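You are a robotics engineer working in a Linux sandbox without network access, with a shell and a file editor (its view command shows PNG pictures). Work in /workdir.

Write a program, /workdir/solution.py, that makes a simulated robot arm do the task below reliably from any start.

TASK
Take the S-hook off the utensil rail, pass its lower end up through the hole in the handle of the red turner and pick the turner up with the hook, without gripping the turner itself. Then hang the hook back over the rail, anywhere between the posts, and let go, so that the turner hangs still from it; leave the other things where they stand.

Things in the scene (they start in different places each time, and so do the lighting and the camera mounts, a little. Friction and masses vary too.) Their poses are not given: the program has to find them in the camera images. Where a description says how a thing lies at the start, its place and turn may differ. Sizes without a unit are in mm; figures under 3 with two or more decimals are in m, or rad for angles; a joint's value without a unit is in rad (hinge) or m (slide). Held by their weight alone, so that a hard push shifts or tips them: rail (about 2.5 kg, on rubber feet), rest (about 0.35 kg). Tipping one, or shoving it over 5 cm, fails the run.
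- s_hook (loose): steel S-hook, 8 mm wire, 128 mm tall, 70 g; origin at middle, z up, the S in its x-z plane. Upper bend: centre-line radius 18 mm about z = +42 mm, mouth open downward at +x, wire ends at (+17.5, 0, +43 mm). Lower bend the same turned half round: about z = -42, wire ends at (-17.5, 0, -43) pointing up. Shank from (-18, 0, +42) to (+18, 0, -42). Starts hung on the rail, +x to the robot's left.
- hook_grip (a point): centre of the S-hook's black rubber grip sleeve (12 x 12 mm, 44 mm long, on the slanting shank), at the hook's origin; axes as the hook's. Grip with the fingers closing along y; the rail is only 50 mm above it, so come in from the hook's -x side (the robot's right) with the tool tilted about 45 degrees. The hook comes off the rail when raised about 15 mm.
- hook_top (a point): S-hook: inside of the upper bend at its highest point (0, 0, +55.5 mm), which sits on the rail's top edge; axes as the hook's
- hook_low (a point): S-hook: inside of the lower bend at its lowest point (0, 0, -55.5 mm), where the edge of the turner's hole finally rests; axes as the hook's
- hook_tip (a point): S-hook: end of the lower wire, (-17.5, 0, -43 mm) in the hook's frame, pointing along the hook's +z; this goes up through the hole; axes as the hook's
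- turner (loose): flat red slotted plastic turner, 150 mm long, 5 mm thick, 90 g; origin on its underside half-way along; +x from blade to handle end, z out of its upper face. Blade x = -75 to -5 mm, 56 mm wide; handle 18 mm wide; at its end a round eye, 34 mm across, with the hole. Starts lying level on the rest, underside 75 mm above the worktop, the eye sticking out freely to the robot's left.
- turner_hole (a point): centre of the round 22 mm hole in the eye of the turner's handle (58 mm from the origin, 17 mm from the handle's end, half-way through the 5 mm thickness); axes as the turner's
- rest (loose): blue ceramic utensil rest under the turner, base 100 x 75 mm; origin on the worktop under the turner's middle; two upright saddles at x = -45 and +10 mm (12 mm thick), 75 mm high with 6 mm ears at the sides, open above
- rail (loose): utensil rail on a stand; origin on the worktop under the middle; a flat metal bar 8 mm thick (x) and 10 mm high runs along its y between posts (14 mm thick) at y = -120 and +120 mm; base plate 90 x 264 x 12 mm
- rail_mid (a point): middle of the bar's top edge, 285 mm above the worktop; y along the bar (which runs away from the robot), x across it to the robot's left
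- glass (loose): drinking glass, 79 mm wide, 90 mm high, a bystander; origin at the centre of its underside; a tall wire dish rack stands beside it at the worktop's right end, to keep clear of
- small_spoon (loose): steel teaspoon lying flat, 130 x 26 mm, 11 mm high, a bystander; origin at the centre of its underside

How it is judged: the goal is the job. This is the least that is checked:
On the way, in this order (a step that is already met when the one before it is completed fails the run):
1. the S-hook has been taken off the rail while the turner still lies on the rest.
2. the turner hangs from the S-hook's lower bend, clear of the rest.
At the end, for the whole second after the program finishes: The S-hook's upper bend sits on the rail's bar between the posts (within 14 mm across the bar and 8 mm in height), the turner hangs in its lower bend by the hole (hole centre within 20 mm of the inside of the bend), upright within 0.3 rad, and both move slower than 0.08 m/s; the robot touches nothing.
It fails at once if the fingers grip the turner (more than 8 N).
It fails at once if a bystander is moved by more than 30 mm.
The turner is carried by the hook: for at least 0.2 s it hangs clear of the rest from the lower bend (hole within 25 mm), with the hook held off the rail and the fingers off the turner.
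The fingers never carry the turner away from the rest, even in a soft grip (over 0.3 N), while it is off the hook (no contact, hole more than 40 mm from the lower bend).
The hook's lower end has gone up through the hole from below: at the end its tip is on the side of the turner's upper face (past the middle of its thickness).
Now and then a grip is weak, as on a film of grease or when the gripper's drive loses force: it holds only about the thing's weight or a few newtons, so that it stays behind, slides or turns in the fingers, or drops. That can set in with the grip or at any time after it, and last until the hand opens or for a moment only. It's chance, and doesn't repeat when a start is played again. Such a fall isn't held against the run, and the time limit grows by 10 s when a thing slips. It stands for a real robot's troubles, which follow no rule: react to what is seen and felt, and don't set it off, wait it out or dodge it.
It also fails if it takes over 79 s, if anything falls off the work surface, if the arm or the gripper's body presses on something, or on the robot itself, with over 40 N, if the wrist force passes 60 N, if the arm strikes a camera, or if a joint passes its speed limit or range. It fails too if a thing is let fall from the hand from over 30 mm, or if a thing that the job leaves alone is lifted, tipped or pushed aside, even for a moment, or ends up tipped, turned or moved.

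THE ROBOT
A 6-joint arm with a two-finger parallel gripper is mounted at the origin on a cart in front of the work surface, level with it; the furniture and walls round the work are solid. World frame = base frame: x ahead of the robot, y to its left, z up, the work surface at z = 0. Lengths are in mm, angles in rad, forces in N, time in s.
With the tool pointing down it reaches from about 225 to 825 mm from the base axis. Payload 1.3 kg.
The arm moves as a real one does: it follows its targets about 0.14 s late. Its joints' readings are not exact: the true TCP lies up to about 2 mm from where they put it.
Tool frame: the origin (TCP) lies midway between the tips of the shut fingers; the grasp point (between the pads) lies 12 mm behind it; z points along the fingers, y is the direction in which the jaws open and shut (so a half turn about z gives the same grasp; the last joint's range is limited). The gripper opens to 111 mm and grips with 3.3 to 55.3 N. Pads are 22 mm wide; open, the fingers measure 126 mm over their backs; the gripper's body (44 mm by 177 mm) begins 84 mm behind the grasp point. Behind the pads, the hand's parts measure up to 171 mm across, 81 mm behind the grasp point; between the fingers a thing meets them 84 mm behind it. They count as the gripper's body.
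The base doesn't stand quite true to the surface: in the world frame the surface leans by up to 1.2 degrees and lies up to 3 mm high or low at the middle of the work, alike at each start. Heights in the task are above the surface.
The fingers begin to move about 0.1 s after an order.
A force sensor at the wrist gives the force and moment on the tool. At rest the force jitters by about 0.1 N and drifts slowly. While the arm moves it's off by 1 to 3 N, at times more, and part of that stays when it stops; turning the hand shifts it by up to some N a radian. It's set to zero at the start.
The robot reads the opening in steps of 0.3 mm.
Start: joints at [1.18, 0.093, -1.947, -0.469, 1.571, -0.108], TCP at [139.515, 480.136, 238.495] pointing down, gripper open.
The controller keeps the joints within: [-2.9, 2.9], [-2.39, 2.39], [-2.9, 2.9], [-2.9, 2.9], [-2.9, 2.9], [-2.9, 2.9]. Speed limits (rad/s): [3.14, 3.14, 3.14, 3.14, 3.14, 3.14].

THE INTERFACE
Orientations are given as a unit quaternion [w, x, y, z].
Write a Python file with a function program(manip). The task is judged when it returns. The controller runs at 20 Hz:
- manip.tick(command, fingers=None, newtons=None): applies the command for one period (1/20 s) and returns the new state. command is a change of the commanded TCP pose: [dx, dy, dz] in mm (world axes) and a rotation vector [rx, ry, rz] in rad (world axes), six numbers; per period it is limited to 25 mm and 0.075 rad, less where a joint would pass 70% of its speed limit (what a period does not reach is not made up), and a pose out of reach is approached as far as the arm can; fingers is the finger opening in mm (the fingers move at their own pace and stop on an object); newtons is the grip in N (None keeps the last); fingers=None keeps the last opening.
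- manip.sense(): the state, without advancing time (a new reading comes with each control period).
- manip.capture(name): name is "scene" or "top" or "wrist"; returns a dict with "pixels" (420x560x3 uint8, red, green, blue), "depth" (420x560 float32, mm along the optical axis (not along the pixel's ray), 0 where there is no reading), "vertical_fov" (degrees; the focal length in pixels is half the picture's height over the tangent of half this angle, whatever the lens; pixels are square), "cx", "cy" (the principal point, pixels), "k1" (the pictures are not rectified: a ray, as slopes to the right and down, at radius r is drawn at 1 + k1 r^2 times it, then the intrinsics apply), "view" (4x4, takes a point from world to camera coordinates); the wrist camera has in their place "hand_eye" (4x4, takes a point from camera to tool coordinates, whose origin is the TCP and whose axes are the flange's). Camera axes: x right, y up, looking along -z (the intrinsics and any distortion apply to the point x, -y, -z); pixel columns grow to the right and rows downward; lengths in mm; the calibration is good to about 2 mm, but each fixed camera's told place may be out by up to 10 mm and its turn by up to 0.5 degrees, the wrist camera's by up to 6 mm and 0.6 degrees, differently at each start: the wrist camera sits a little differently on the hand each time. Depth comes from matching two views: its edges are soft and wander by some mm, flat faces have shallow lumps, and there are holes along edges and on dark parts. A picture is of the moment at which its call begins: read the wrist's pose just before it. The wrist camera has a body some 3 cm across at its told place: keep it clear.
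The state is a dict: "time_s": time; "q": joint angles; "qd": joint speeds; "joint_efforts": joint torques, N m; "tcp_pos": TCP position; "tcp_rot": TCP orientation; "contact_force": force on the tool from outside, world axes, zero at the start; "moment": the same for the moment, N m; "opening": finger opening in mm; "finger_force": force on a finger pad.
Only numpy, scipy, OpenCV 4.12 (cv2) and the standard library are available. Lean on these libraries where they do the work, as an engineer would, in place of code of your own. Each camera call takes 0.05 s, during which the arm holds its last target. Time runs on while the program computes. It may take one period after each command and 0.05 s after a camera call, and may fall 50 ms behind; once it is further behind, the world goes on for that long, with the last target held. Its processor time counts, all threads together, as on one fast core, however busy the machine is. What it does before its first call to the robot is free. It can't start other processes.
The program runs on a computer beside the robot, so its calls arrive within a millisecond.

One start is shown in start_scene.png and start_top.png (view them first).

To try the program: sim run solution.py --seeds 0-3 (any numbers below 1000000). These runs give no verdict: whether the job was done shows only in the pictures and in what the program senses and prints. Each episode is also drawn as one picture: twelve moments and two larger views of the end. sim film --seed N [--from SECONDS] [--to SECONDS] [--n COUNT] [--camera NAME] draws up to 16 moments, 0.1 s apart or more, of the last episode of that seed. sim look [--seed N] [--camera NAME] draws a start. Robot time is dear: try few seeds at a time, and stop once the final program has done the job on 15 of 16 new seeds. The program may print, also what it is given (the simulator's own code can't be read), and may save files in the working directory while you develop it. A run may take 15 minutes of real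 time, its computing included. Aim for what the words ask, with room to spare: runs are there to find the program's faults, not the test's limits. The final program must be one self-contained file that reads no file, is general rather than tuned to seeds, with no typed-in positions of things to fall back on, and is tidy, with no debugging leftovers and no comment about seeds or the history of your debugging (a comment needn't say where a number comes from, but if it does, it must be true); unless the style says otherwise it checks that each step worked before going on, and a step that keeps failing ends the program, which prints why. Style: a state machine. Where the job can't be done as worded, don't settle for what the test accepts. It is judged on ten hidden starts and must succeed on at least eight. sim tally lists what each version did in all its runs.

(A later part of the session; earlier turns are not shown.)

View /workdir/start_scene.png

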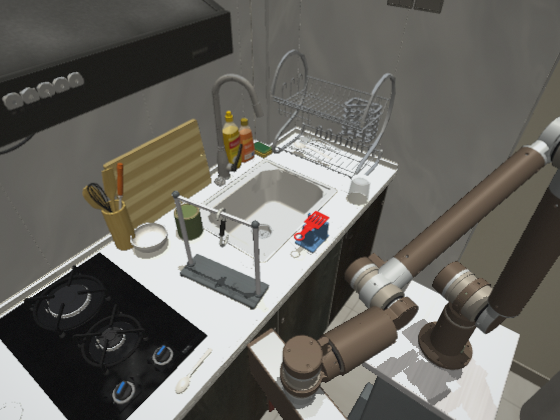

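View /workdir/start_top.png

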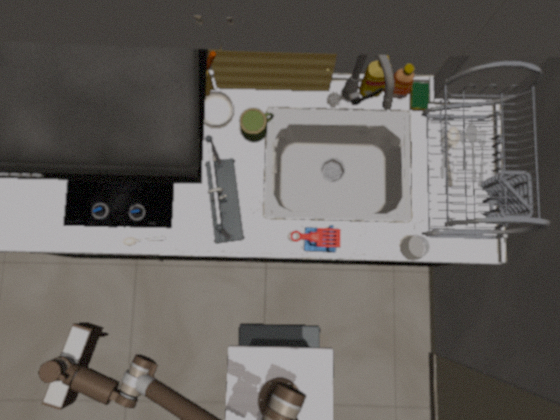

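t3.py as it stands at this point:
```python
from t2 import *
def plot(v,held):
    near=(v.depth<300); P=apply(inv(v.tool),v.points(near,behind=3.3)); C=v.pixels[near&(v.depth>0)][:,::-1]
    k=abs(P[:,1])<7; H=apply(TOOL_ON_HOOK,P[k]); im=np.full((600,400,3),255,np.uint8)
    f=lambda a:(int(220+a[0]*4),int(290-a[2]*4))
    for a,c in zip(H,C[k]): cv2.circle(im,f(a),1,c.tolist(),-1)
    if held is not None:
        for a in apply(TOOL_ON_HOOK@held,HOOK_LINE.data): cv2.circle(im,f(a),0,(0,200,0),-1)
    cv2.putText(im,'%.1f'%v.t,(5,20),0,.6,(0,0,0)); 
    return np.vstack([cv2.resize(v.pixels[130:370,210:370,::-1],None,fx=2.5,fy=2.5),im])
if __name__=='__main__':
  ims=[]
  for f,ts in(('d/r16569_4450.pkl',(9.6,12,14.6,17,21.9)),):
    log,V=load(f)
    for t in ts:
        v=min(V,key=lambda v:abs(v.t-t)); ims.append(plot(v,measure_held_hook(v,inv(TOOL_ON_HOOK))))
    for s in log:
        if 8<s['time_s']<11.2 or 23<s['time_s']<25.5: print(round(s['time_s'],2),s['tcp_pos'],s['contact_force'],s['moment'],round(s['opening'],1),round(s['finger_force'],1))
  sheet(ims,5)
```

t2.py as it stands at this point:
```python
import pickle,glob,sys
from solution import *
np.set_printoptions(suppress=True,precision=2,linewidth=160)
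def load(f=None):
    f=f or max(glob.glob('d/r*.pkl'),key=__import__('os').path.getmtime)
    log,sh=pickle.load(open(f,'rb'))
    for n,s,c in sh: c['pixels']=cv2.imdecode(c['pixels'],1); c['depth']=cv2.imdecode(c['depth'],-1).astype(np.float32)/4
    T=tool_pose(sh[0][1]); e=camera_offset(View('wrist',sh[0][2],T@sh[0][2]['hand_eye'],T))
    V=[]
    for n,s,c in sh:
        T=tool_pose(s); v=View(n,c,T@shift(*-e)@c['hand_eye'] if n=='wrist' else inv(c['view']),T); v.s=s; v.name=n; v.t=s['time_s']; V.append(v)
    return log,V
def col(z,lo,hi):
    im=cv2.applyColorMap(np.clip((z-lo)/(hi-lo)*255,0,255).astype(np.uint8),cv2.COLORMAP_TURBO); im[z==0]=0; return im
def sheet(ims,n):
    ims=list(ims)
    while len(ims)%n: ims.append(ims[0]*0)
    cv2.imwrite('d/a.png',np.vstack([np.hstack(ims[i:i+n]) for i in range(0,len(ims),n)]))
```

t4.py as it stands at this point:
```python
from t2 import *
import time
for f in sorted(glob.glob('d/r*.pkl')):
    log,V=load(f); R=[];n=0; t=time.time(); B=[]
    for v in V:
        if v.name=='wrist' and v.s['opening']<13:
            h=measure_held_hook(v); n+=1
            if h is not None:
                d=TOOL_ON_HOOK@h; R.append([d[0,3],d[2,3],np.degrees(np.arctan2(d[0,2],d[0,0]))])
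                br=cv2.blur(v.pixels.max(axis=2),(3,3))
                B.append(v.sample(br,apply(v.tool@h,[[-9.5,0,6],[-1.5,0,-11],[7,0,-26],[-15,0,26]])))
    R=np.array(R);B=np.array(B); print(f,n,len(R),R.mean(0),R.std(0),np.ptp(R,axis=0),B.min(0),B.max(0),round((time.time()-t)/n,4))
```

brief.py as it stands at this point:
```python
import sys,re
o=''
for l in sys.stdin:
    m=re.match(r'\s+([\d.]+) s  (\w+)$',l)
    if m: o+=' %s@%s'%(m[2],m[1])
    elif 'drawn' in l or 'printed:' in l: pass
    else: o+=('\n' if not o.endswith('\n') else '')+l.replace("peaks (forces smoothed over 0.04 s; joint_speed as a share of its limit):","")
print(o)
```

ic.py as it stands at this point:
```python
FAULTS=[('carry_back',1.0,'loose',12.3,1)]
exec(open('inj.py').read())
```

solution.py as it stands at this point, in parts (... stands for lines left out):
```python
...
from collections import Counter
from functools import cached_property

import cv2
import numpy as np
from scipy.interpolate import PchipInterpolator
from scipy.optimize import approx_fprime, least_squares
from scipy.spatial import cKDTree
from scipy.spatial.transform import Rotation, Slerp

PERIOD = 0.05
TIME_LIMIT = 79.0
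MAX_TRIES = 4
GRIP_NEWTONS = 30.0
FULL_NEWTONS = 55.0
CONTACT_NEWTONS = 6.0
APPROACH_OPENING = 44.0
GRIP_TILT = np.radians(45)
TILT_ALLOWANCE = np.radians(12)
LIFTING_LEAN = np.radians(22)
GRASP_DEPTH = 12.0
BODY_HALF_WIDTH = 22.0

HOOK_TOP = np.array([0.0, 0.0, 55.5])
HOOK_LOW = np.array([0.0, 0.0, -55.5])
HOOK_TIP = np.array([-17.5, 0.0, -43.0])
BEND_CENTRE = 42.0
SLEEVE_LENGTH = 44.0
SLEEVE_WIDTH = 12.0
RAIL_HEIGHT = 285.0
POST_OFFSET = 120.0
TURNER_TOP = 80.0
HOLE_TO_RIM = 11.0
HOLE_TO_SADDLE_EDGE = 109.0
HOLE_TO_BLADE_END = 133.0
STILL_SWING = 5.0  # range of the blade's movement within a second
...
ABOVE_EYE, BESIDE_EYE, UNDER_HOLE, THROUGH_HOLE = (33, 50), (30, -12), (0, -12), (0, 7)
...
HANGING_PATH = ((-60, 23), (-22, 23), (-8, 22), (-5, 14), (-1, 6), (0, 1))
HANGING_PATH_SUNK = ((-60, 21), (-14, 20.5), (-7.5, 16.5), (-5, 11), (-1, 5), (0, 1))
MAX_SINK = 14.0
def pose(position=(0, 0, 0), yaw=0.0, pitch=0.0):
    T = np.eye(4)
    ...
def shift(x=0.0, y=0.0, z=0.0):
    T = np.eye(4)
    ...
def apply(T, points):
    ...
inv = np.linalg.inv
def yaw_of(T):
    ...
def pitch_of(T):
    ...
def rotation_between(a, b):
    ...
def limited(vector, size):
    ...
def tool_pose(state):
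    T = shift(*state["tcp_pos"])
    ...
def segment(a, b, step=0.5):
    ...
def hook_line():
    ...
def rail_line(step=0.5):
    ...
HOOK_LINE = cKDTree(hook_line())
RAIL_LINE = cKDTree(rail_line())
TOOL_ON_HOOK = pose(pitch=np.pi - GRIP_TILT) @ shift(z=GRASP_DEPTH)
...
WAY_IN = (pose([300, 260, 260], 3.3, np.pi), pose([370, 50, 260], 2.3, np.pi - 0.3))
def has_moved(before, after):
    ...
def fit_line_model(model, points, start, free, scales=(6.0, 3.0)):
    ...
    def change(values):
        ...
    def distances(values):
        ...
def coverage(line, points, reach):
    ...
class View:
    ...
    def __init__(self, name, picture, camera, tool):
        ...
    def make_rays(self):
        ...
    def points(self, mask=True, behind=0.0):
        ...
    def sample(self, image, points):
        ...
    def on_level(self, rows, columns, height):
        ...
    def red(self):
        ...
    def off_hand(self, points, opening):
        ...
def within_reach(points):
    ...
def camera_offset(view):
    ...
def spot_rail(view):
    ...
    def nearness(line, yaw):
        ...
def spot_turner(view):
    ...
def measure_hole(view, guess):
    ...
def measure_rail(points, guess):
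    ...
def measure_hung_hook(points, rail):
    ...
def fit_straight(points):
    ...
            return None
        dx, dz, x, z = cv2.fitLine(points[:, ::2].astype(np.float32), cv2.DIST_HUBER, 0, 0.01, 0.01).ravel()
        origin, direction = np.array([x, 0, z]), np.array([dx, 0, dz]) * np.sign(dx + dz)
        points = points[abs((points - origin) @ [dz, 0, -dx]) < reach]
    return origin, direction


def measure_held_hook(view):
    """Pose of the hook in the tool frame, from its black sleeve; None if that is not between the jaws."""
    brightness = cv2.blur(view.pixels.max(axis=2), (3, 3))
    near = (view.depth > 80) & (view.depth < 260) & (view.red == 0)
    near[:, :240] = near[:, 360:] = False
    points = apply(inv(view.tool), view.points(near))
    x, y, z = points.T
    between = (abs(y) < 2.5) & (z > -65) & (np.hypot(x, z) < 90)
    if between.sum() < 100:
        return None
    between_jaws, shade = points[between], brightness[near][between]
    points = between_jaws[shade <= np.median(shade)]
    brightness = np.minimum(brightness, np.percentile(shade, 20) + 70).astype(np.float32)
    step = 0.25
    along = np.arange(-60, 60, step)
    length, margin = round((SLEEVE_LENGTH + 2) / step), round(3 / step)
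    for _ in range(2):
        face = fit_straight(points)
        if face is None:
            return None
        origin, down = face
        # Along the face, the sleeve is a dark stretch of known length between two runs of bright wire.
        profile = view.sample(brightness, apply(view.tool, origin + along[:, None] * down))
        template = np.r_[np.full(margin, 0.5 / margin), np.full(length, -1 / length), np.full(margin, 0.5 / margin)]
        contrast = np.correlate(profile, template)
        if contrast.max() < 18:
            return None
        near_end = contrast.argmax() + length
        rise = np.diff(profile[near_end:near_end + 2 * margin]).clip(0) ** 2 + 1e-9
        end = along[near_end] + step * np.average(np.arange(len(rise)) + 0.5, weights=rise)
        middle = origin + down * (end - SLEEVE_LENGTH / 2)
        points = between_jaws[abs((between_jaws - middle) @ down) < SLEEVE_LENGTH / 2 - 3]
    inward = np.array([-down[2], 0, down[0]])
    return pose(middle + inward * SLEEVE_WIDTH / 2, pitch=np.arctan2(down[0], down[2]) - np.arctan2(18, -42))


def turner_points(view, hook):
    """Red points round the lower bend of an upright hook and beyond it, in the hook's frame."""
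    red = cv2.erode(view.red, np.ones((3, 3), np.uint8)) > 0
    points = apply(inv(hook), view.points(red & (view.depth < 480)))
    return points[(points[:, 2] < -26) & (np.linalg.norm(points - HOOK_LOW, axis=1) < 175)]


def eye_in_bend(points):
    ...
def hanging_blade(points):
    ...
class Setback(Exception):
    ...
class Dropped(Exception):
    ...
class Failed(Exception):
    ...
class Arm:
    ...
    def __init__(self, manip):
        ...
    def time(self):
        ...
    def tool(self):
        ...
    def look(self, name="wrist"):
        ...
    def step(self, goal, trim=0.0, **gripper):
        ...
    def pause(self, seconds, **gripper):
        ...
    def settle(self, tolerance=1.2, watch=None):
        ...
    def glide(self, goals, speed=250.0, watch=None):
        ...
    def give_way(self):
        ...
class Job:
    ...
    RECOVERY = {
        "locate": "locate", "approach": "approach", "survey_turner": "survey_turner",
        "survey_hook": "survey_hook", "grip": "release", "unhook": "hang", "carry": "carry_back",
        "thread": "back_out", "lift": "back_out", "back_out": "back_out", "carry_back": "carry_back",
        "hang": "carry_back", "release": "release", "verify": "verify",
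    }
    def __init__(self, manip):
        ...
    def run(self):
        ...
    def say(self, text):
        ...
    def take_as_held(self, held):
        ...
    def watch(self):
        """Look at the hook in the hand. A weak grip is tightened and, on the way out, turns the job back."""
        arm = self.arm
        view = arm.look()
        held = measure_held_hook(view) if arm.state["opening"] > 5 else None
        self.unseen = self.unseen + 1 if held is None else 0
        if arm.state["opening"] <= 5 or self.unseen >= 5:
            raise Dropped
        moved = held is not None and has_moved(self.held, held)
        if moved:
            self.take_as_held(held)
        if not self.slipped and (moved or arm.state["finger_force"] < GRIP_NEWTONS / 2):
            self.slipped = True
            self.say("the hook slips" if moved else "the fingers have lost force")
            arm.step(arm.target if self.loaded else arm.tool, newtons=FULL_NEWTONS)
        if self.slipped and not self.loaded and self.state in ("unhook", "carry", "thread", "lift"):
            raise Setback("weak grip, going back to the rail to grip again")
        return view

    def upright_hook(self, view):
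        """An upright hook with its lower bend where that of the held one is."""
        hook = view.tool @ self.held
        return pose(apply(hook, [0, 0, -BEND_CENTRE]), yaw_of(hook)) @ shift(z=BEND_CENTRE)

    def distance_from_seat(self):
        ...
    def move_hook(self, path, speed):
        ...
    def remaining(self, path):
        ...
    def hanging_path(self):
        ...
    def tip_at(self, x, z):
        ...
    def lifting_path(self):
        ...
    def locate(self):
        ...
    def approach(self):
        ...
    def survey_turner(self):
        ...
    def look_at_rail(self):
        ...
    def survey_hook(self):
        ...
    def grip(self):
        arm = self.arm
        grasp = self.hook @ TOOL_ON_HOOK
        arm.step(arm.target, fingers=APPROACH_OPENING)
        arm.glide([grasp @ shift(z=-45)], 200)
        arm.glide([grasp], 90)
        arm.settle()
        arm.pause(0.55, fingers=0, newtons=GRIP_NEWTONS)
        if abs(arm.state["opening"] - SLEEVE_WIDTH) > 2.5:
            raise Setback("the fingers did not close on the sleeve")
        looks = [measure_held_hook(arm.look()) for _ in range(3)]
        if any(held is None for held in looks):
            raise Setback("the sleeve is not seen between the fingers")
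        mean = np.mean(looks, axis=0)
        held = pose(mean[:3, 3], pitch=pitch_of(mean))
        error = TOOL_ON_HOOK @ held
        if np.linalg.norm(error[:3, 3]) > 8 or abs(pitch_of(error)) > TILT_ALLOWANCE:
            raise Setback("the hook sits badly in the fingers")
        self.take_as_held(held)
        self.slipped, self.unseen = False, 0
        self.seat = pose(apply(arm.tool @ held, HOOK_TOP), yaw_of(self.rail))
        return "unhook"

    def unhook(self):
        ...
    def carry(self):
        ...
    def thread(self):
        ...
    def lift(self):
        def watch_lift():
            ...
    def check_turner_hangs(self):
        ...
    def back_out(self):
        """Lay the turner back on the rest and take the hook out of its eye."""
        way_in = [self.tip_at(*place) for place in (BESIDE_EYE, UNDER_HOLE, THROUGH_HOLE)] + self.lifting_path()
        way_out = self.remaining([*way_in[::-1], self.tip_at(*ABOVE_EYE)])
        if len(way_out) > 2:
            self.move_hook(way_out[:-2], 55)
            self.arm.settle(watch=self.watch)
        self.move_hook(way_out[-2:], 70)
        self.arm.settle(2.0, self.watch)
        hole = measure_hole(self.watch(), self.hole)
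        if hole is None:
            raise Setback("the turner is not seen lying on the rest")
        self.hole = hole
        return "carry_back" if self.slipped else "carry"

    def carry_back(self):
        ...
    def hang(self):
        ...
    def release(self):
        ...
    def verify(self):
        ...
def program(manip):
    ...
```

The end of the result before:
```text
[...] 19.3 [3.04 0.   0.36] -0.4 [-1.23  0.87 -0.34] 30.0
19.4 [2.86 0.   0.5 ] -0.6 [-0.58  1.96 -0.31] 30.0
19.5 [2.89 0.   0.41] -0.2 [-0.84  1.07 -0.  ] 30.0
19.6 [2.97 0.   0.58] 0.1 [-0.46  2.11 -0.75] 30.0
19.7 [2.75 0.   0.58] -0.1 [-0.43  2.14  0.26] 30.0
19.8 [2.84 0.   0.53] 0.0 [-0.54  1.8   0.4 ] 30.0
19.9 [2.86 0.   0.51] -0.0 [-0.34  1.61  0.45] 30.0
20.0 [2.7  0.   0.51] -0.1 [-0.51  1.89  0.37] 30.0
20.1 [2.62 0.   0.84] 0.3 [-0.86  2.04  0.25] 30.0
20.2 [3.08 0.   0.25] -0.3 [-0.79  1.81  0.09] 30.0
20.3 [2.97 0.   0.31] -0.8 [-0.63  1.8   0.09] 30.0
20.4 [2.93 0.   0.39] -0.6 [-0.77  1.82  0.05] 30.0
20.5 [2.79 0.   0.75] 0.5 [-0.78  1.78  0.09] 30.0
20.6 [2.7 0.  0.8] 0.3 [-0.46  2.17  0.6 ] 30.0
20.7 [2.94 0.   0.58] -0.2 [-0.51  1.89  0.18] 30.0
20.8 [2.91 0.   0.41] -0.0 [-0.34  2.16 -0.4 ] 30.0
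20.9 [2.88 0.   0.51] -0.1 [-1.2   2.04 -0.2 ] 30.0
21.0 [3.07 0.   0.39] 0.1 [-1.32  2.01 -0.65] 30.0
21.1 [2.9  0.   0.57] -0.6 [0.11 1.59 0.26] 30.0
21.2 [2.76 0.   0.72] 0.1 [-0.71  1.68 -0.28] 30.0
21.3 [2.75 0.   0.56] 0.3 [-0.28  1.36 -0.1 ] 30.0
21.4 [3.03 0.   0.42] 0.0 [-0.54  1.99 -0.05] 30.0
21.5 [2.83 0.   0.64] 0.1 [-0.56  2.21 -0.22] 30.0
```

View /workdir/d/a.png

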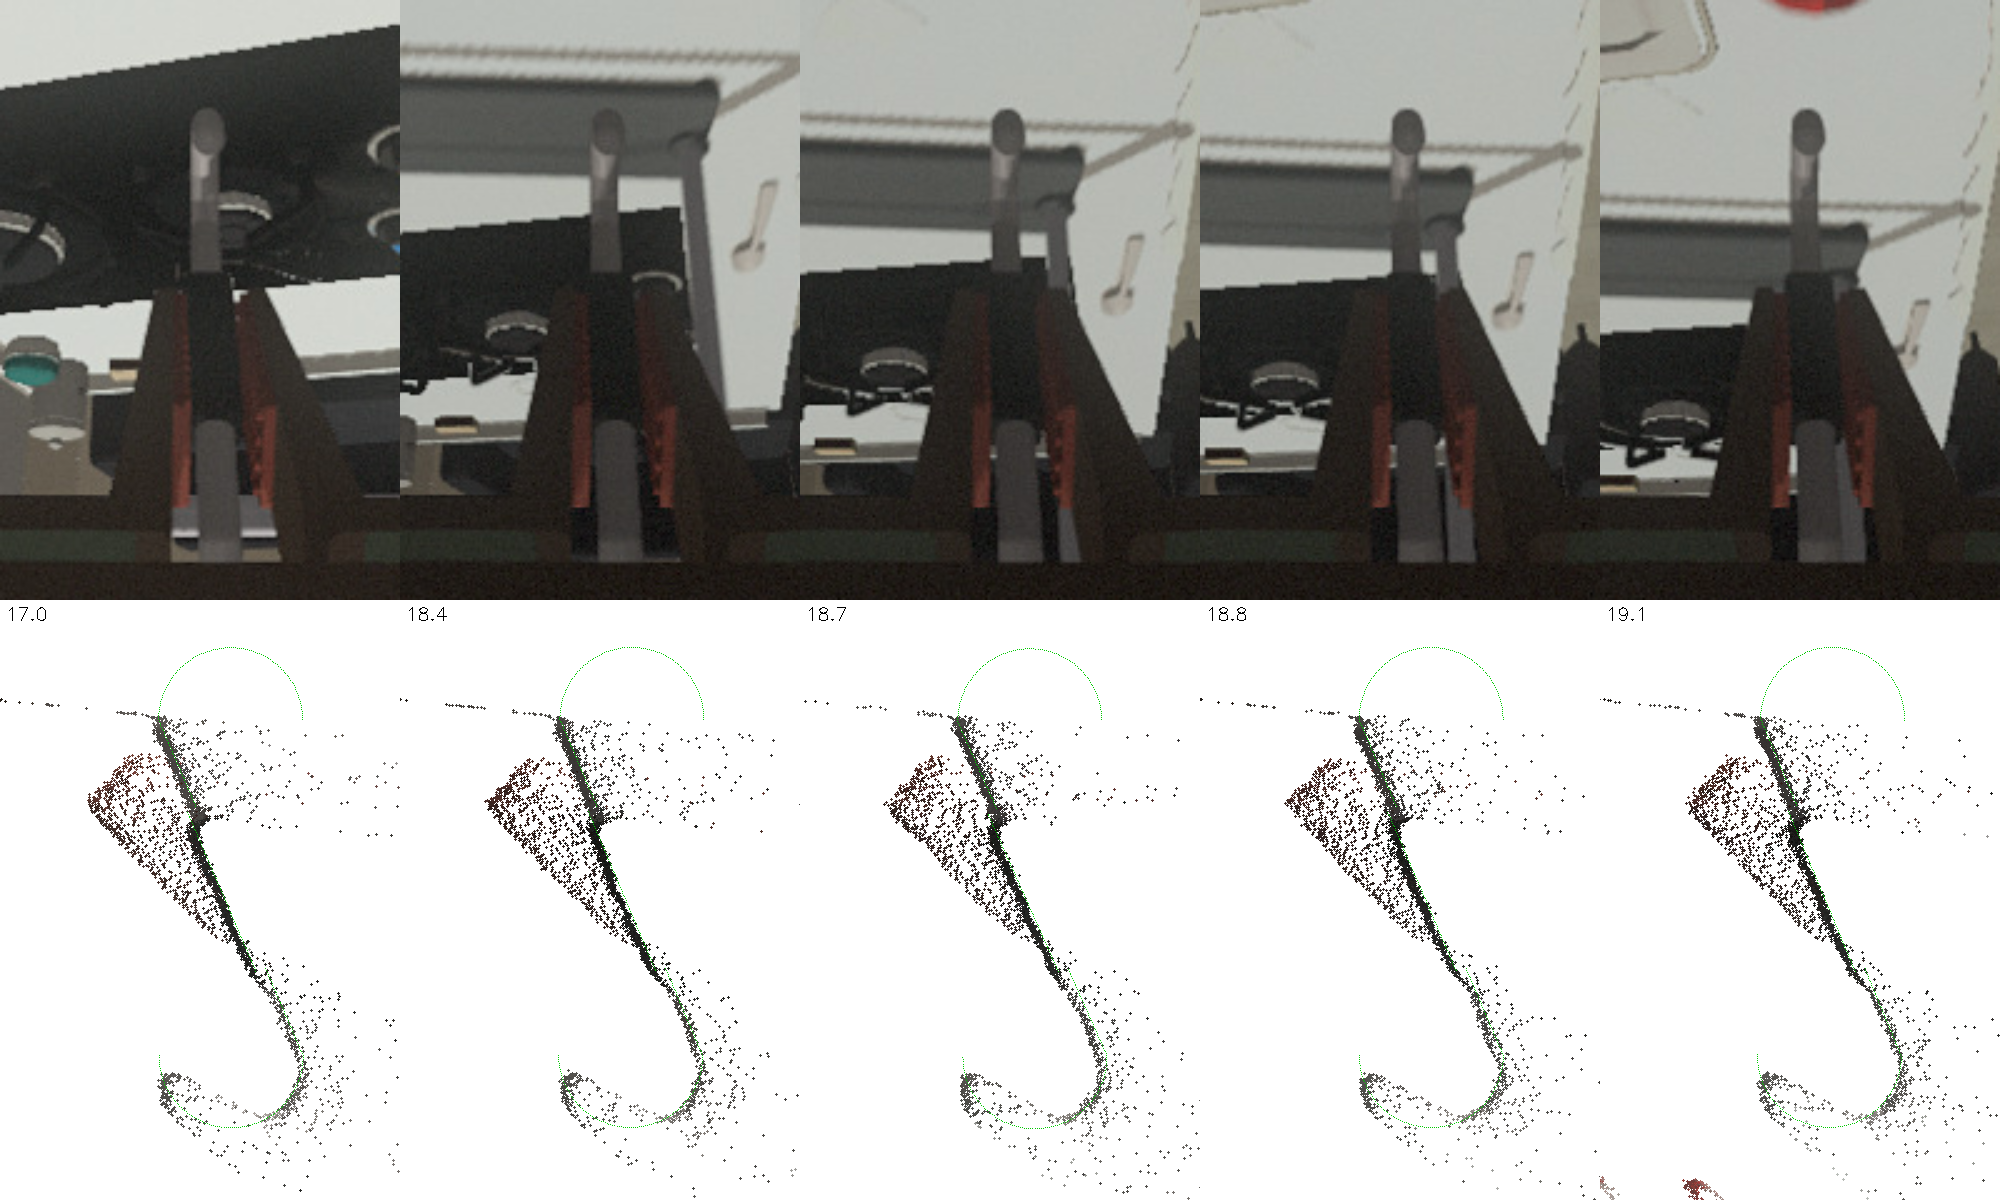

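```bash
cd /workdir; python3 - <<'E'
from t3 import *
log,V=load(); W=[v for v in V if 24.3<v.t<26.8]; ims=[]
for v in W:
    h=measure_held_hook(v)
    d=TOOL_ON_HOOK@h if h is not None else np.eye(4)*np.nan
    print(round(v.t,2),d[:3,3],round(np.degrees(pitch_of(d)),1),v.s['contact_force'],round(v.s['finger_force'],1))
for t in (24.5,24.9,25.1,25.3,25.7):
    v=min(V,key=lambda v:abs(v.t-t)); ims.append(plot(v,measure_held_hook(v)))
sheet(ims,5)
for s in log:
    if 8.7<s['time_s']<11: print(round(s['time_s'],2),s['tcp_pos'],s['contact_force'],round(s['opening'],1),round(s['finger_force'],1))
E
```

View /workdir/d/a.png

```text
24.33 [2.85 0.   0.61] 0.3 [-1.35  0.89 -0.66] 30.0
24.43 [2.94 0.   0.28] -0.4 [ 0.12  0.52 -1.29] 30.0
24.53 [3.03 0.   0.45] -0.2 [-0.48 -0.37 -0.58] 30.0
24.63 [2.9  0.   0.51] -0.3 [-2.16  1.81 -1.83] 30.0
24.73 [2.77 0.   0.64] 0.4 [ 0.93  1.93 -0.77] 30.0
24.83 [2.93 0.   0.45] -0.3 [-0.03  2.14 -1.2 ] 30.0
24.93 [3.18 0.   0.29] -0.7 [ 0.59  2.1  -0.85] 30.0
25.03 [2.84 0.   0.56] -0.0 [ 0.72  1.8  -0.76] 30.0
25.13 [2.89 0.   0.6 ] 0.1 [-0.47  2.46 -0.74] 30.0
25.23 [-4.16  0.   19.6 ] 5.5 [-0.75  1.11 -0.75] 55.0
25.33 [2.87 0.   0.63] -0.1 [-0.85  1.88 -1.6 ] 55.0
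25.43 [3.09 0.   0.18] -0.3 [-0.33  1.57 -0.08] 55.0
25.53 [-4.38  0.   20.91] 5.9 [ 0.    1.64 -0.96] 55.0
25.63 [-4.52  0.   21.26] 5.1 [-1.04  2.29 -0.93] 55.0
25.73 [-4.    0.   19.85] 5.7 [-0.68  2.83 -1.5 ] 55.0
25.83 [2.92 0.   0.56] 0.0 [-1.17  2.02 -2.26] 55.0
25.93 [3.03 0.   0.35] -0.2 [-0.48  1.22 -1.07] 55.0
26.03 [2.79 0.   0.61] 0.1 [ 0.07  1.32 -2.28] 55.0
26.13 [3.03 0.   0.39] -0.7 [-1.21  0.9  -1.59] 55.0
26.23 [3.02 0.   0.36] -0.2 [-0.98  1.65 -0.6 ] 55.0
26.33 [2.91 0.   0.47] 0.1 [-1.61  1.58 -1.82] 55.0
26.43 [2.87 0.   0.65] -0.1 [ 1.38  1.11 -2.26] 55.0
26.53 [2.77 0.   0.7 ] 0.2 [ 0.65 -0.46 -0.24] 55.0
26.63 [2.96 0.   0.53] 0.0 [ 0.06  2.09 -3.98] 55.0
26.73 [3.   0.   0.41] -0.4 [0.2  3.15 1.12] 55.0
8.72 [644.35 232.59 224.17] [-0.14  1.68  0.78] 44.0 0.0
8.77 [644.36 232.54 224.12] [-0.24  1.47  0.65] 40.7 0.0
8.82 [644.28 232.77 224.13] [-0.49  1.6   0.53] 34.2 0.0
8.87 [644.34 232.62 224.11] [-0.66  1.34  0.44] 26.7 0.0
8.92 [644.37 232.53 224.07] [-0.61  1.38  0.87] 19.0 0.0
8.97 [644.3  232.7  224.05] [-0.44  1.79  1.14] 11.9 30.6
9.02 [644.32 232.65 224.04] [-0.64  1.66  1.07] 11.6 29.8
9.07 [644.31 232.67 224.05] [-0.74  1.64  1.04] 11.6 29.8
9.12 [644.31 232.69 224.04] [-0.85  1.61  0.74] 11.6 29.8
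9.17 [644.29 232.77 224.02] [-0.6   1.8   0.76] 11.6 22.5
9.42 [644.21 233.   224.  ] [-0.4   1.6   0.99] 11.9 5.2
9.52 [644.07 233.42 223.91] [-0.48  1.72  0.78] 11.9 5.2
9.62 [643.93 233.78 223.88] [-0.4   1.61  0.84] 11.9 5.2
9.72 [643.93 233.78 223.89] [-0.57  1.42  1.02] 11.9 5.2
9.82 [643.8  234.04 224.01] [-0.46  1.62  0.63] 11.9 5.2
9.92 [643.72 234.23 224.11] [-0.77  1.65  0.25] 11.9 5.2
10.02 [643.75 234.4  224.37] [-0.61  1.59  0.35] 11.9 5.2
10.12 [643.77 234.43 224.45] [-0.65  1.4   0.19] 11.9 5.2
10.22 [643.81 234.55 224.69] [-0.79  1.63  0.06] 11.9 5.2
10.32 [643.84 234.66 224.88] [-0.86  1.6  -0.18] 11.9 5.2
10.42 [643.87 234.75 225.05] [-0.85  1.62  0.31] 11.9 5.2
10.52 [643.9  234.82 225.2 ] [-0.54  1.38  0.35] 11.9 5.2
10.62 [644.04 234.54 225.35] [-0.7   2.04  0.55] 11.9 5.2
10.72 [644.37 233.78 225.52] [-0.68  1.78  0.41] 11.9 5.2
10.77 [644.5  233.46 225.58] [-1.03  1.63  0.74] 11.9 5.2
10.82 [644.62 233.16 225.6 ] [-0.75  1.6   0.81] 11.9 5.2
10.87 [644.77 232.86 225.68] [-0.52  1.8   0.78] 15.4 0.0
10.92 [644.85 232.65 225.69] [-0.96  1.89  1.02] 21.7 0.0
10.97 [644.87 232.53 225.63] [-0.92  1.91  0.74] 29.1 0.0
```

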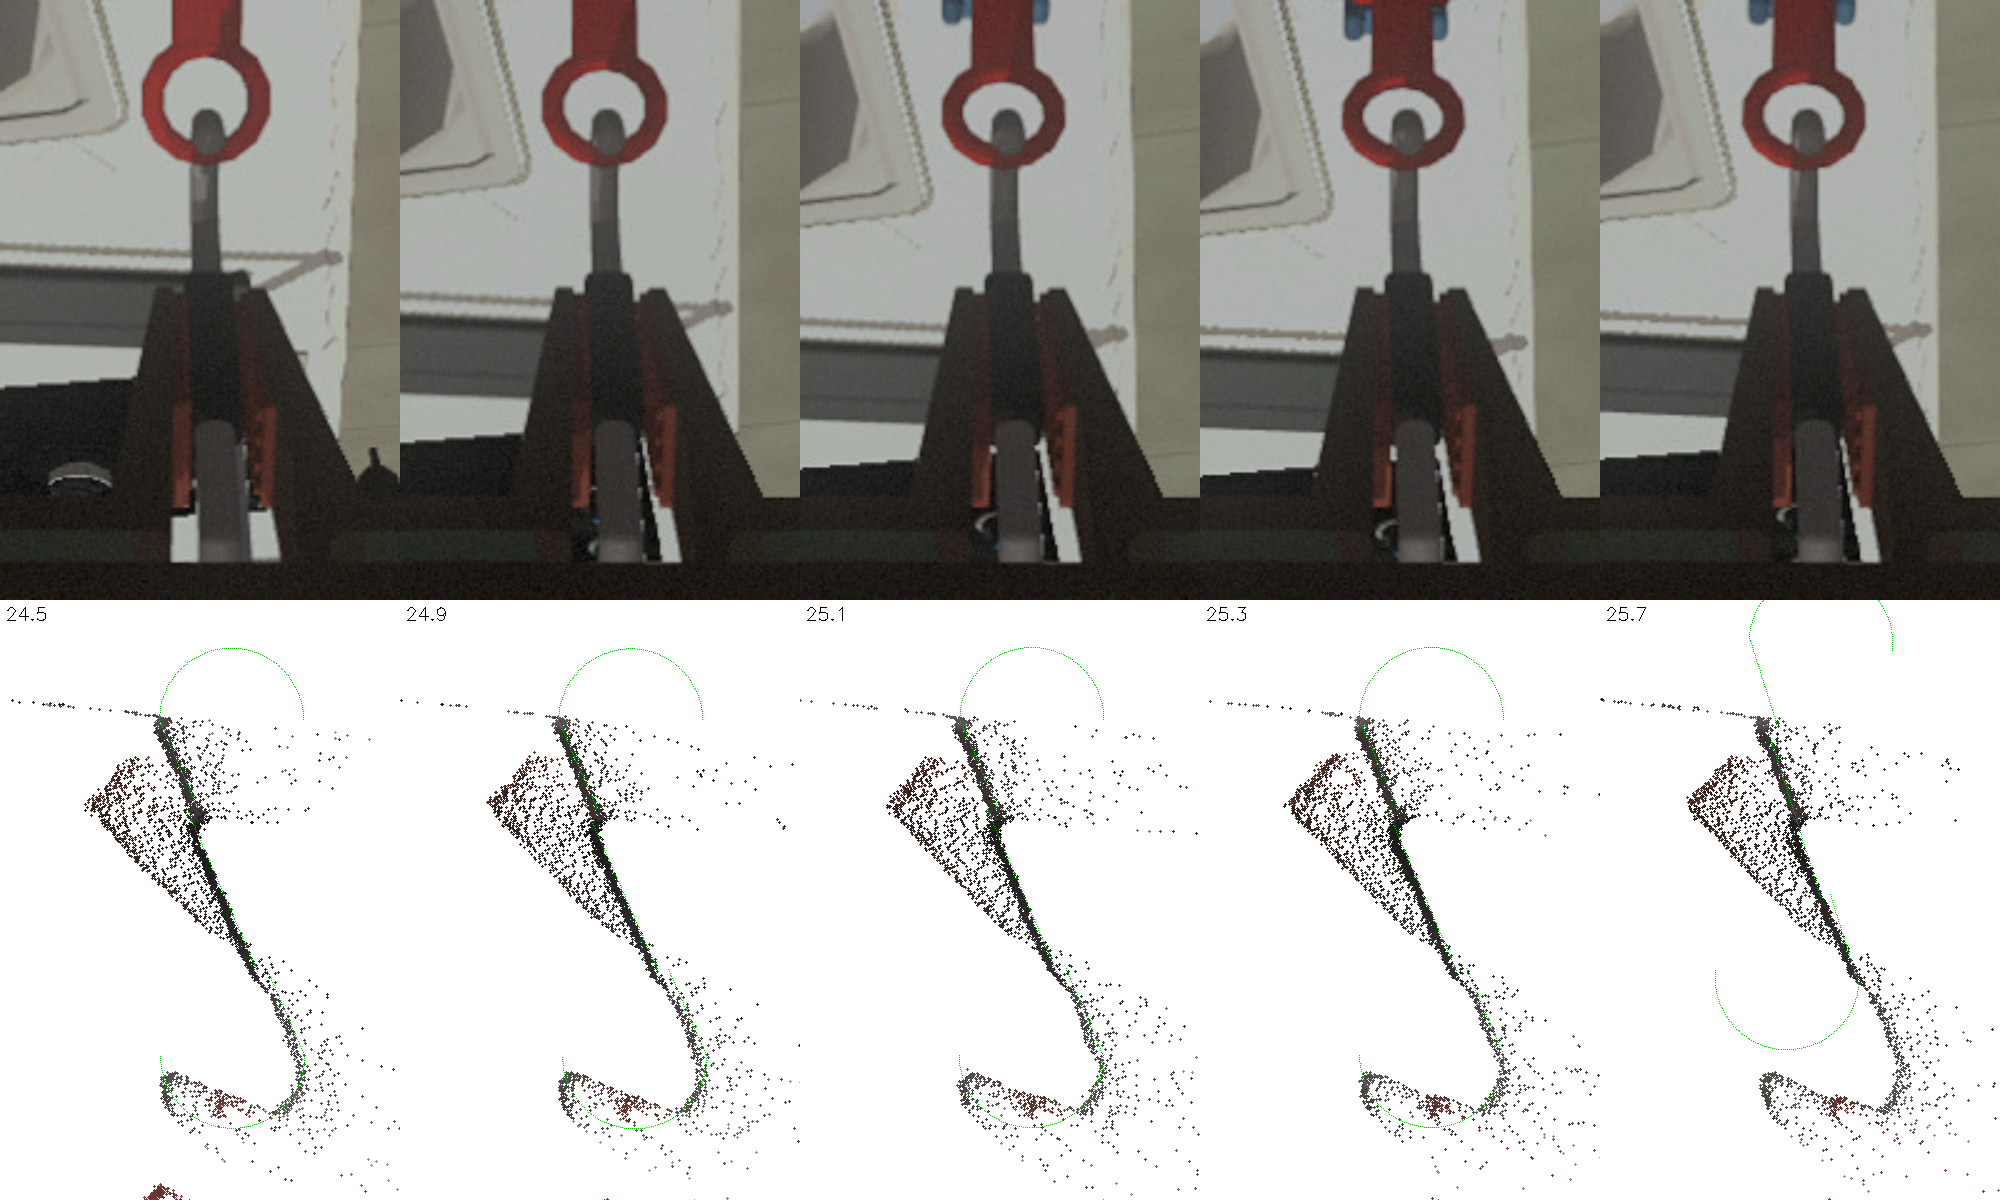

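```bash
cd /workdir; python3 - <<'E'
s=open('solution.py').read()
def rep(a,b):
    global s
    assert s.count(a)==1,a
    s=s.replace(a,b)
a=s.index('def measure_held_hook'); b=s.index('def turner_points')
s=s[:a]+'''def find_sleeve_end(along, profile, expected):
    """Where the brightness along the shank rises from black sleeve to wire; None if it nowhere does.

    A fall one sleeve's length before and nearness to the expected place decide between several rises.
    """
    step = along[1] - along[0]
    window, length = round(2.5 / step), round((SLEEVE_LENGTH + 2) / step)
    kernel = np.r_[-np.ones(window), 0, np.ones(window)] / window
    rise = np.correlate(np.pad(profile, window, mode="edge"), kernel)
    fall = np.r_[np.zeros(length), -rise[:-length]]
    best = np.argmax(rise.clip(0, 25) + 0.5 * fall.clip(0, 25) - 0.2 * abs(along - expected))
    if rise[best] < 12:
        return None
    near = abs(along - along[best]) < 3.5
    return np.average(along[near], weights=rise[near].clip(0) ** 4)


def measure_held_hook(view, expected):
    """Pose of the hook in the tool frame, from its black sleeve; None if that is not between the jaws."""
    brightness = cv2.blur(view.pixels.max(axis=2), (3, 3)).astype(np.float32)
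    near = (view.depth > 80) & (view.depth < 260) & (view.red == 0)
    near[:, :240] = near[:, 360:] = False
    points = apply(inv(view.tool), view.points(near))
    x, y, z = points.T
    between = (abs(y) < 2.5) & (z > -65) & (np.hypot(x, z) < 90)
    if between.sum() < 100:
        return None
    between_jaws, shade = points[between], brightness[near][between]
    points = between_jaws[shade <= np.median(shade)]
    along = np.arange(-40, 50, 0.25)
    for _ in range(2):
        face = fit_straight(points)
        if face is None:
            return None
        origin, down = face
        profile = view.sample(brightness, apply(view.tool, origin + along[:, None] * down))
        end = find_sleeve_end(along, profile, (expected[:3, 3] - origin) @ down + SLEEVE_LENGTH / 2)
        if end is None:
            return None
        middle = origin + down * (end - SLEEVE_LENGTH / 2)
        points = between_jaws[abs((between_jaws - middle) @ down) < SLEEVE_LENGTH / 2 - 3]
    inward = np.array([-down[2], 0, down[0]])
    return pose(middle + inward * SLEEVE_WIDTH / 2, pitch=np.arctan2(down[0], down[2]) - SHANK_SLANT)


'''+s[b:]
rep("SLEEVE_LENGTH = 44.0","SHANK_SLANT = np.arctan2(18, -42)  # of the way down the shank, about y\nSLEEVE_LENGTH = 44.0")
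rep("measure_held_hook(arm.look()) for","measure_held_hook(arm.look(), inv(TOOL_ON_HOOK)) for")
rep('''        view = arm.look()
        held = measure_held_hook(view) if arm.state["opening"] > 5 else None
        self.unseen = self.unseen + 1 if held is None else 0
        if arm.state["opening"] <= 5 or self.unseen >= 5:
            raise Dropped
        moved = held is not None and has_moved(self.held, held)
        if moved:''','''        for _ in range(2):  # a movement counts only if a second look shows it too
            view = arm.look()
            held = measure_held_hook(view, self.held)
            moved = held is not None and has_moved(self.held, held)
            if not moved:
                break
        self.unseen = self.unseen + 1 if held is None else 0
        on_sleeve = abs(arm.state["opening"] - SLEEVE_WIDTH) < 2.5
        if arm.state["opening"] < 5 or (self.unseen >= 5 and not on_sleeve):
            raise Dropped
        if moved:''')
rep('''        if self.slipped and not self.loaded and self.state in''','''        if self.wants_new_grip() and self.state in''')
rep('''    def upright_hook(self''','''    def wants_new_grip(self):
        return self.slipped and not self.loaded and self.arm.time < TIME_LIMIT - REGRIP_SECONDS

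    def upright_hook(self''')
rep('"carry_back" if self.slipped else "carry"','"carry_back" if self.slipped and self.arm.time < TIME_LIMIT - 30 else "carry"')
s=s.replace('"carry_back" if self.slipped and self.arm.time < TIME_LIMIT - 30 else "carry"','"carry_back" if new_grip else "carry"')
rep('''        way_in = [self.tip_at''','''        new_grip = self.wants_new_grip()
        way_in = [self.tip_at''')
rep("MAX_TRIES = 4","REGRIP_SECONDS = 34.0  # about what it takes to go back, grip anew and finish\nMAX_TRIES = 4")
open('solution.py','w').write(s)
E
cat > t4.py <<'E'
from t2 import *
import time
N=inv(TOOL_ON_HOOK)
for f in sorted(glob.glob('d/r*.pkl')):
    log,V=load(f); V=[v for v in V if v.name=='wrist' and v.s['opening']<13 and v.t>float(sys.argv[1])]
    for off,gain in ((0,1),(20,1),(-20,1),(0,.7)):
        R=[]; t=time.time()
        for v in V:
            if gain!=1: v.pixels=(v.pixels*gain).astype(np.uint8)
            h=measure_held_hook(v,N@shift(z=off))
            if h is not None:
                d=TOOL_ON_HOOK@h; R.append([d[0,3],d[2,3],np.degrees(pitch_of(d))])
        R=np.array(R); print(f,off,gain,len(V),len(R),R.mean(0),R.std(0),np.ptp(R,axis=0),round((time.time()-t)/len(V),4))
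E
python3 t4.py 14
```

```text
d/r20298_4277.pkl 0 1 161 137 [ 2.84  0.63 -0.04] [0.13 0.18 0.42] [0.63 0.86 2.34] 0.0107
d/r20298_4277.pkl 20 1 161 72 [2.8  0.69 0.06] [0.12 0.18 0.44] [0.54 0.78 1.96] 0.0094
d/r20298_4277.pkl -20 1 161 129 [ 2.85  0.59 -0.17] [0.14 0.28 0.8 ] [0.77 2.1  6.4 ] 0.01
d/r20298_4277.pkl 0 0.7 161 47 [2.78 0.73 0.17] [0.12 0.18 0.44] [0.51 0.81 1.96] 0.0104
```

```bash
cd /workdir; python3 - <<'E'
from t2 import *
np.set_printoptions(linewidth=250)
log,V=load(); V=[v for v in V if v.name=='wrist' and v.s['opening']<13 and v.t>14]
for v in V[::12]:
    br=cv2.blur(v.pixels.max(axis=2),(3,3)); s=np.arange(-34,46,2.)
    line=np.outer(s,[.394,0,-.919])+np.array([-.919,0,-.394])*6+[2.8,0,.6]
    print(measure_held_hook(v,inv(TOOL_ON_HOOK)) is None,v.sample(br,apply(v.tool@inv(TOOL_ON_HOOK),line)))
E
```

```text
False [71 73 73 73 74 75 62 36 37 37 37 38 39 39 39 39 39 41 39 40 40 40 38 38 38 39 37 37 58 74 76 76 76 75 74 74 74 73 77 82]
False [72 73 73 72 73 73 62 36 34 35 37 37 39 40 40 42 41 42 44 43 43 44 42 42 41 42 42 43 60 78 77 76 78 77 76 76 76 75 78 83]
False [72 73 73 74 73 74 62 38 35 37 37 38 37 39 38 40 41 39 41 40 40 38 37 39 39 37 36 37 56 75 75 75 75 75 75 73 73 74 77 83]
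False [58 58 57 59 58 58 48 24 28 27 30 27 29 28 30 28 30 30 30 31 31 32 34 34 35 34 35 34 50 65 65 64 63 63 65 66 66 65 69 75]
False [58 59 59 60 59 59 48 30 29 31 32 33 35 35 37 39 40 38 41 42 44 43 44 46 47 49 49 50 62 75 73 74 73 73 75 75 75 77 80 84]
False [61 62 63 61 61 63 50 29 33 33 34 38 38 39 42 43 42 44 45 45 47 49 52 51 52 53 55 56 67 79 78 79 80 79 80 80 80 80 83 87]
False [61 62 63 63 64 64 51 33 32 35 35 37 39 39 42 41 43 45 46 48 48 49 50 51 53 54 54 56 69 79 80 80 80 81 81 81 81 81 83 86]
False [57 59 61 58 59 59 49 30 29 30 30 29 36 35 36 39 39 40 41 41 43 45 46 48 49 49 49 50 62 75 74 75 76 77 77 76 78 78 82 86]
False [56 57 56 57 58 57 45 28 29 29 30 29 32 33 34 34 35 36 37 36 39 39 40 42 42 44 45 45 56 67 68 68 67 68 69 70 69 69 72 77]
False [55 54 56 55 55 56 46 31 28 30 33 30 34 36 38 38 38 39 42 43 43 45 45 48 46 48 49 49 59 69 68 70 70 71 70 70 71 71 74 79]
False [57 57 56 57 57 57 48 29 30 30 29 33 31 33 34 37 36 37 39 39 40 42 44 44 45 46 46 47 59 68 68 69 68 69 71 72 73 72 74 79]
True [61 60 61 61 61 61 51 30 31 32 35 34 38 38 40 42 41 44 45 46 48 49 52 51 51 52 53 54 66 76 76 77 79 80 80 79 78 79 84 88]
False [ 63  64  65  64  66  64  52  33  31  33  36  38  38  39  42  43  44  45  45  47  51  50  48  51  52  55  54  54  69  80  80  81  78  81  82  91 100 100  94  94]
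False [56 57 56 57 57 57 47 27 27 26 27 29 29 27 28 29 31 34 33 34 35 35 36 35 36 40 39 40 52 65 66 66 66 66 67 67 69 69 72 77]
```

```bash
cd /workdir; python3 - <<'E'
s=open('solution.py').read()
a=s.index('    step = along[1] - along[0]'); b=s.index('def measure_held_hook')
s=s[:a]+'''    step = along[1] - along[0]
    window, gap, length = (round(size / step) for size in (2.5, 1.0, SLEEVE_LENGTH + 2))
    kernel = np.r_[-np.ones(window), np.zeros(2 * gap + 1), np.ones(window)] / window
    rise = np.correlate(np.pad(profile, window + gap, mode="edge"), kernel)
    fall = np.r_[np.zeros(length), -rise[:-length]]
    peaks = find_peaks(rise, height=9)[0]
    if len(peaks) == 0:
        return None
    scores = rise.clip(0, 20) + fall.clip(0, 20) - 0.3 * abs(along - expected)
    near = abs(along - along[peaks[scores[peaks].argmax()]]) < 4
    return np.average(along[near], weights=rise[near].clip(0) ** 4)


'''+s[b:]
s=s.replace("from scipy.spatial import cKDTree","from scipy.signal import find_peaks\nfrom scipy.spatial import cKDTree")
open('solution.py','w').write(s)
E
python3 t4.py 14
```

```text
d/r20298_4277.pkl 0 1 161 161 [2.83 0.66 0.02] [0.13 0.19 0.4 ] [0.63 1.02 2.29] 0.0101
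d/r20298_4277.pkl 20 1 161 161 [2.83 0.66 0.02] [0.13 0.19 0.4 ] [0.63 1.02 2.29] 0.0093
d/r20298_4277.pkl -20 1 161 161 [ 2.86  0.56 -0.32] [0.15 0.37 1.18] [0.8  2.52 7.49] 0.0092
d/r20298_4277.pkl 0 0.7 161 161 [2.83 0.66 0.01] [0.13 0.19 0.41] [0.69 0.96 2.29] 0.0098
```

```bash
cd /workdir; sim run solution.py --seeds 100 | python3 brief.py; sim run ic.py --seeds 17 | python3 brief.py; sim run solution.py --seeds 200-207 | tee f2.txt | python3 brief.py
```

```text

seed 100: ran (34.13 s, 0.18 s of it while the program computed)
   {'wrist_N': 2.19, 'joint_speed': 0.28}
 locate@0.0 approach@0.2 survey_turner@4.5 survey_hook@5.2 grip@6.9 unhook@9.3 carry@11.2 thread@14.1 lift@16.3 carry_back@20.7 hang@24.4 release@26.7 verify@28.2
     32.8 s  the turner hangs still from the hook on the rail
1 run


seed 17: ran (47.08 s, 0.17 s of it while the program computed)
   {'wrist_N': 4.19, 'joint_speed': 0.3}
 locate@0.0 approach@0.2 survey_turner@4.2 survey_hook@5.0 grip@6.9
       held 9.38 [0.64 0.   1.82] -0.2
 unhook@9.4 carry@11.2 thread@14.4 lift@16.6 carry_back@21.1
    INJECT ('carry_back', 1.0, 'loose', 12.3, 1) 22.12
     22.3 s  the fingers have lost force
       held 22.52 [  7.76   0.   -22.97] -2.6
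 hang@25.2 release@27.4 verify@28.9
     45.8 s  the turner hangs still from the hook on the rail
1 run


seed 200: ran (32.97 s, 0.17 s of it while the program computed)
   {'wrist_N': 2.58, 'joint_speed': 0.32}
 locate@0.0 approach@0.2 survey_turner@4.3 survey_hook@5.2 grip@6.8 unhook@9.6 carry@11.4 thread@13.8 lift@16.0 carry_back@20.5 hang@23.3 release@25.6 verify@27.1
     31.7 s  the turner hangs still from the hook on the rail
seed 201: ran (29.87 s, 0.12 s of it while the program computed)
   {'wrist_N': 2.23, 'joint_speed': 0.31}
 locate@0.0 approach@0.2 survey_turner@4.3 survey_hook@5.2 grip@6.7 unhook@9.6 carry@11.5 thread@13.9 lift@16.1 carry_back@20.5 hang@23.5 release@25.8 verify@27.3
     28.6 s  the turner hangs still from the hook on the rail
seed 202: ran (32.43 s, 0.18 s of it while the program computed)
   {'wrist_N': 1.77, 'joint_speed': 0.29}
 locate@0.0 approach@0.2 survey_turner@4.3 survey_hook@5.1 grip@6.5 unhook@9.1 carry@11.0 thread@13.4 lift@15.6 carry_back@20.0 hang@23.3 release@25.6 verify@27.1
     31.1 s  the turner hangs still from the hook on the rail
seed 203: ran (33.73 s, 0.18 s of it while the program computed)
   {'wrist_N': 2.02, 'joint_speed': 0.31}
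 locate@0.0 approach@0.2 survey_turner@4.3 survey_hook@5.2 grip@6.6 unhook@9.4 carry@11.3 thread@13.8 lift@16.0 carry_back@20.4 hang@23.7 release@26.0 verify@27.5
     32.4 s  the turner hangs still from the hook on the rail
seed 204: ran (44.53 s, 0.18 s of it while the program computed)
   {'wrist_N': 3.09, 'joint_speed': 0.27}
 locate@0.0 approach@0.1 survey_turner@4.3 survey_hook@5.2 grip@6.8 unhook@9.4 carry@11.2
     12.7 s  the hook slips
     12.8 s  setback: weak grip, going back to the rail to grip again
 carry_back@12.8 hang@15.0 release@17.2 survey_hook@18.7 grip@19.3 unhook@21.7 carry@23.6 thread@26.4 lift@28.6 carry_back@33.0 hang@36.7 release@39.0 verify@40.5
     43.2 s  the turner hangs still from the hook on the rail
seed 205: ran (40.31 s, 0.16 s of it while the program computed)
   {'wrist_N': 2.01, 'joint_speed': 0.28}
 locate@0.0 approach@0.2 survey_turner@4.5 survey_hook@5.2 grip@7.2 unhook@9.6 carry@11.5 thread@14.7 lift@16.9 carry_back@21.3 hang@25.5 release@27.9 verify@29.4
     39.0 s  the turner hangs still from the hook on the rail
seed 206: ran (37.84 s, 0.19 s of it while the program computed)
   {'wrist_N': 3.28, 'joint_speed': 0.3}
 locate@0.0 approach@0.2 survey_turner@4.2 survey_hook@5.0 grip@7.2 unhook@9.7 carry@11.6 thread@15.3 lift@17.5 carry_back@21.9 hang@26.7 release@29.0 verify@30.5
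     36.5 s  the turner hangs still from the hook on the rail
seed 207: ran (10.51 s, 0.06 s of it while the program computed)
   {'wrist_N': 53.47, 'joint_speed': 0.85}
 locate@0.0 approach@0.2 survey_turner@4.4 survey_hook@5.2
      7.2 s  setback: the hand met an obstacle
 survey_hook@7.2
      7.8 s  setback: the hand met an obstacle
 survey_hook@7.8
      8.6 s  setback: the hand met an obstacle
 survey_hook@8.6
      9.2 s  stopped: survey_hook keeps failing: the hand met an obstacle
8 run
```

```bash
cd /workdir; ls pics | grep 207; cp pics/film_*_207.png d/f.png; sim film --seed 207 --from 5.2 --to 7.6 --n 8 --camera top; cp $(ls -t pics/part* | head -1) d/g.png
```

View /workdir/d/f.png

View /workdir/d/g.png

```text
film_46_207.png
picture: /workdir/pics/part_2_207.png
```

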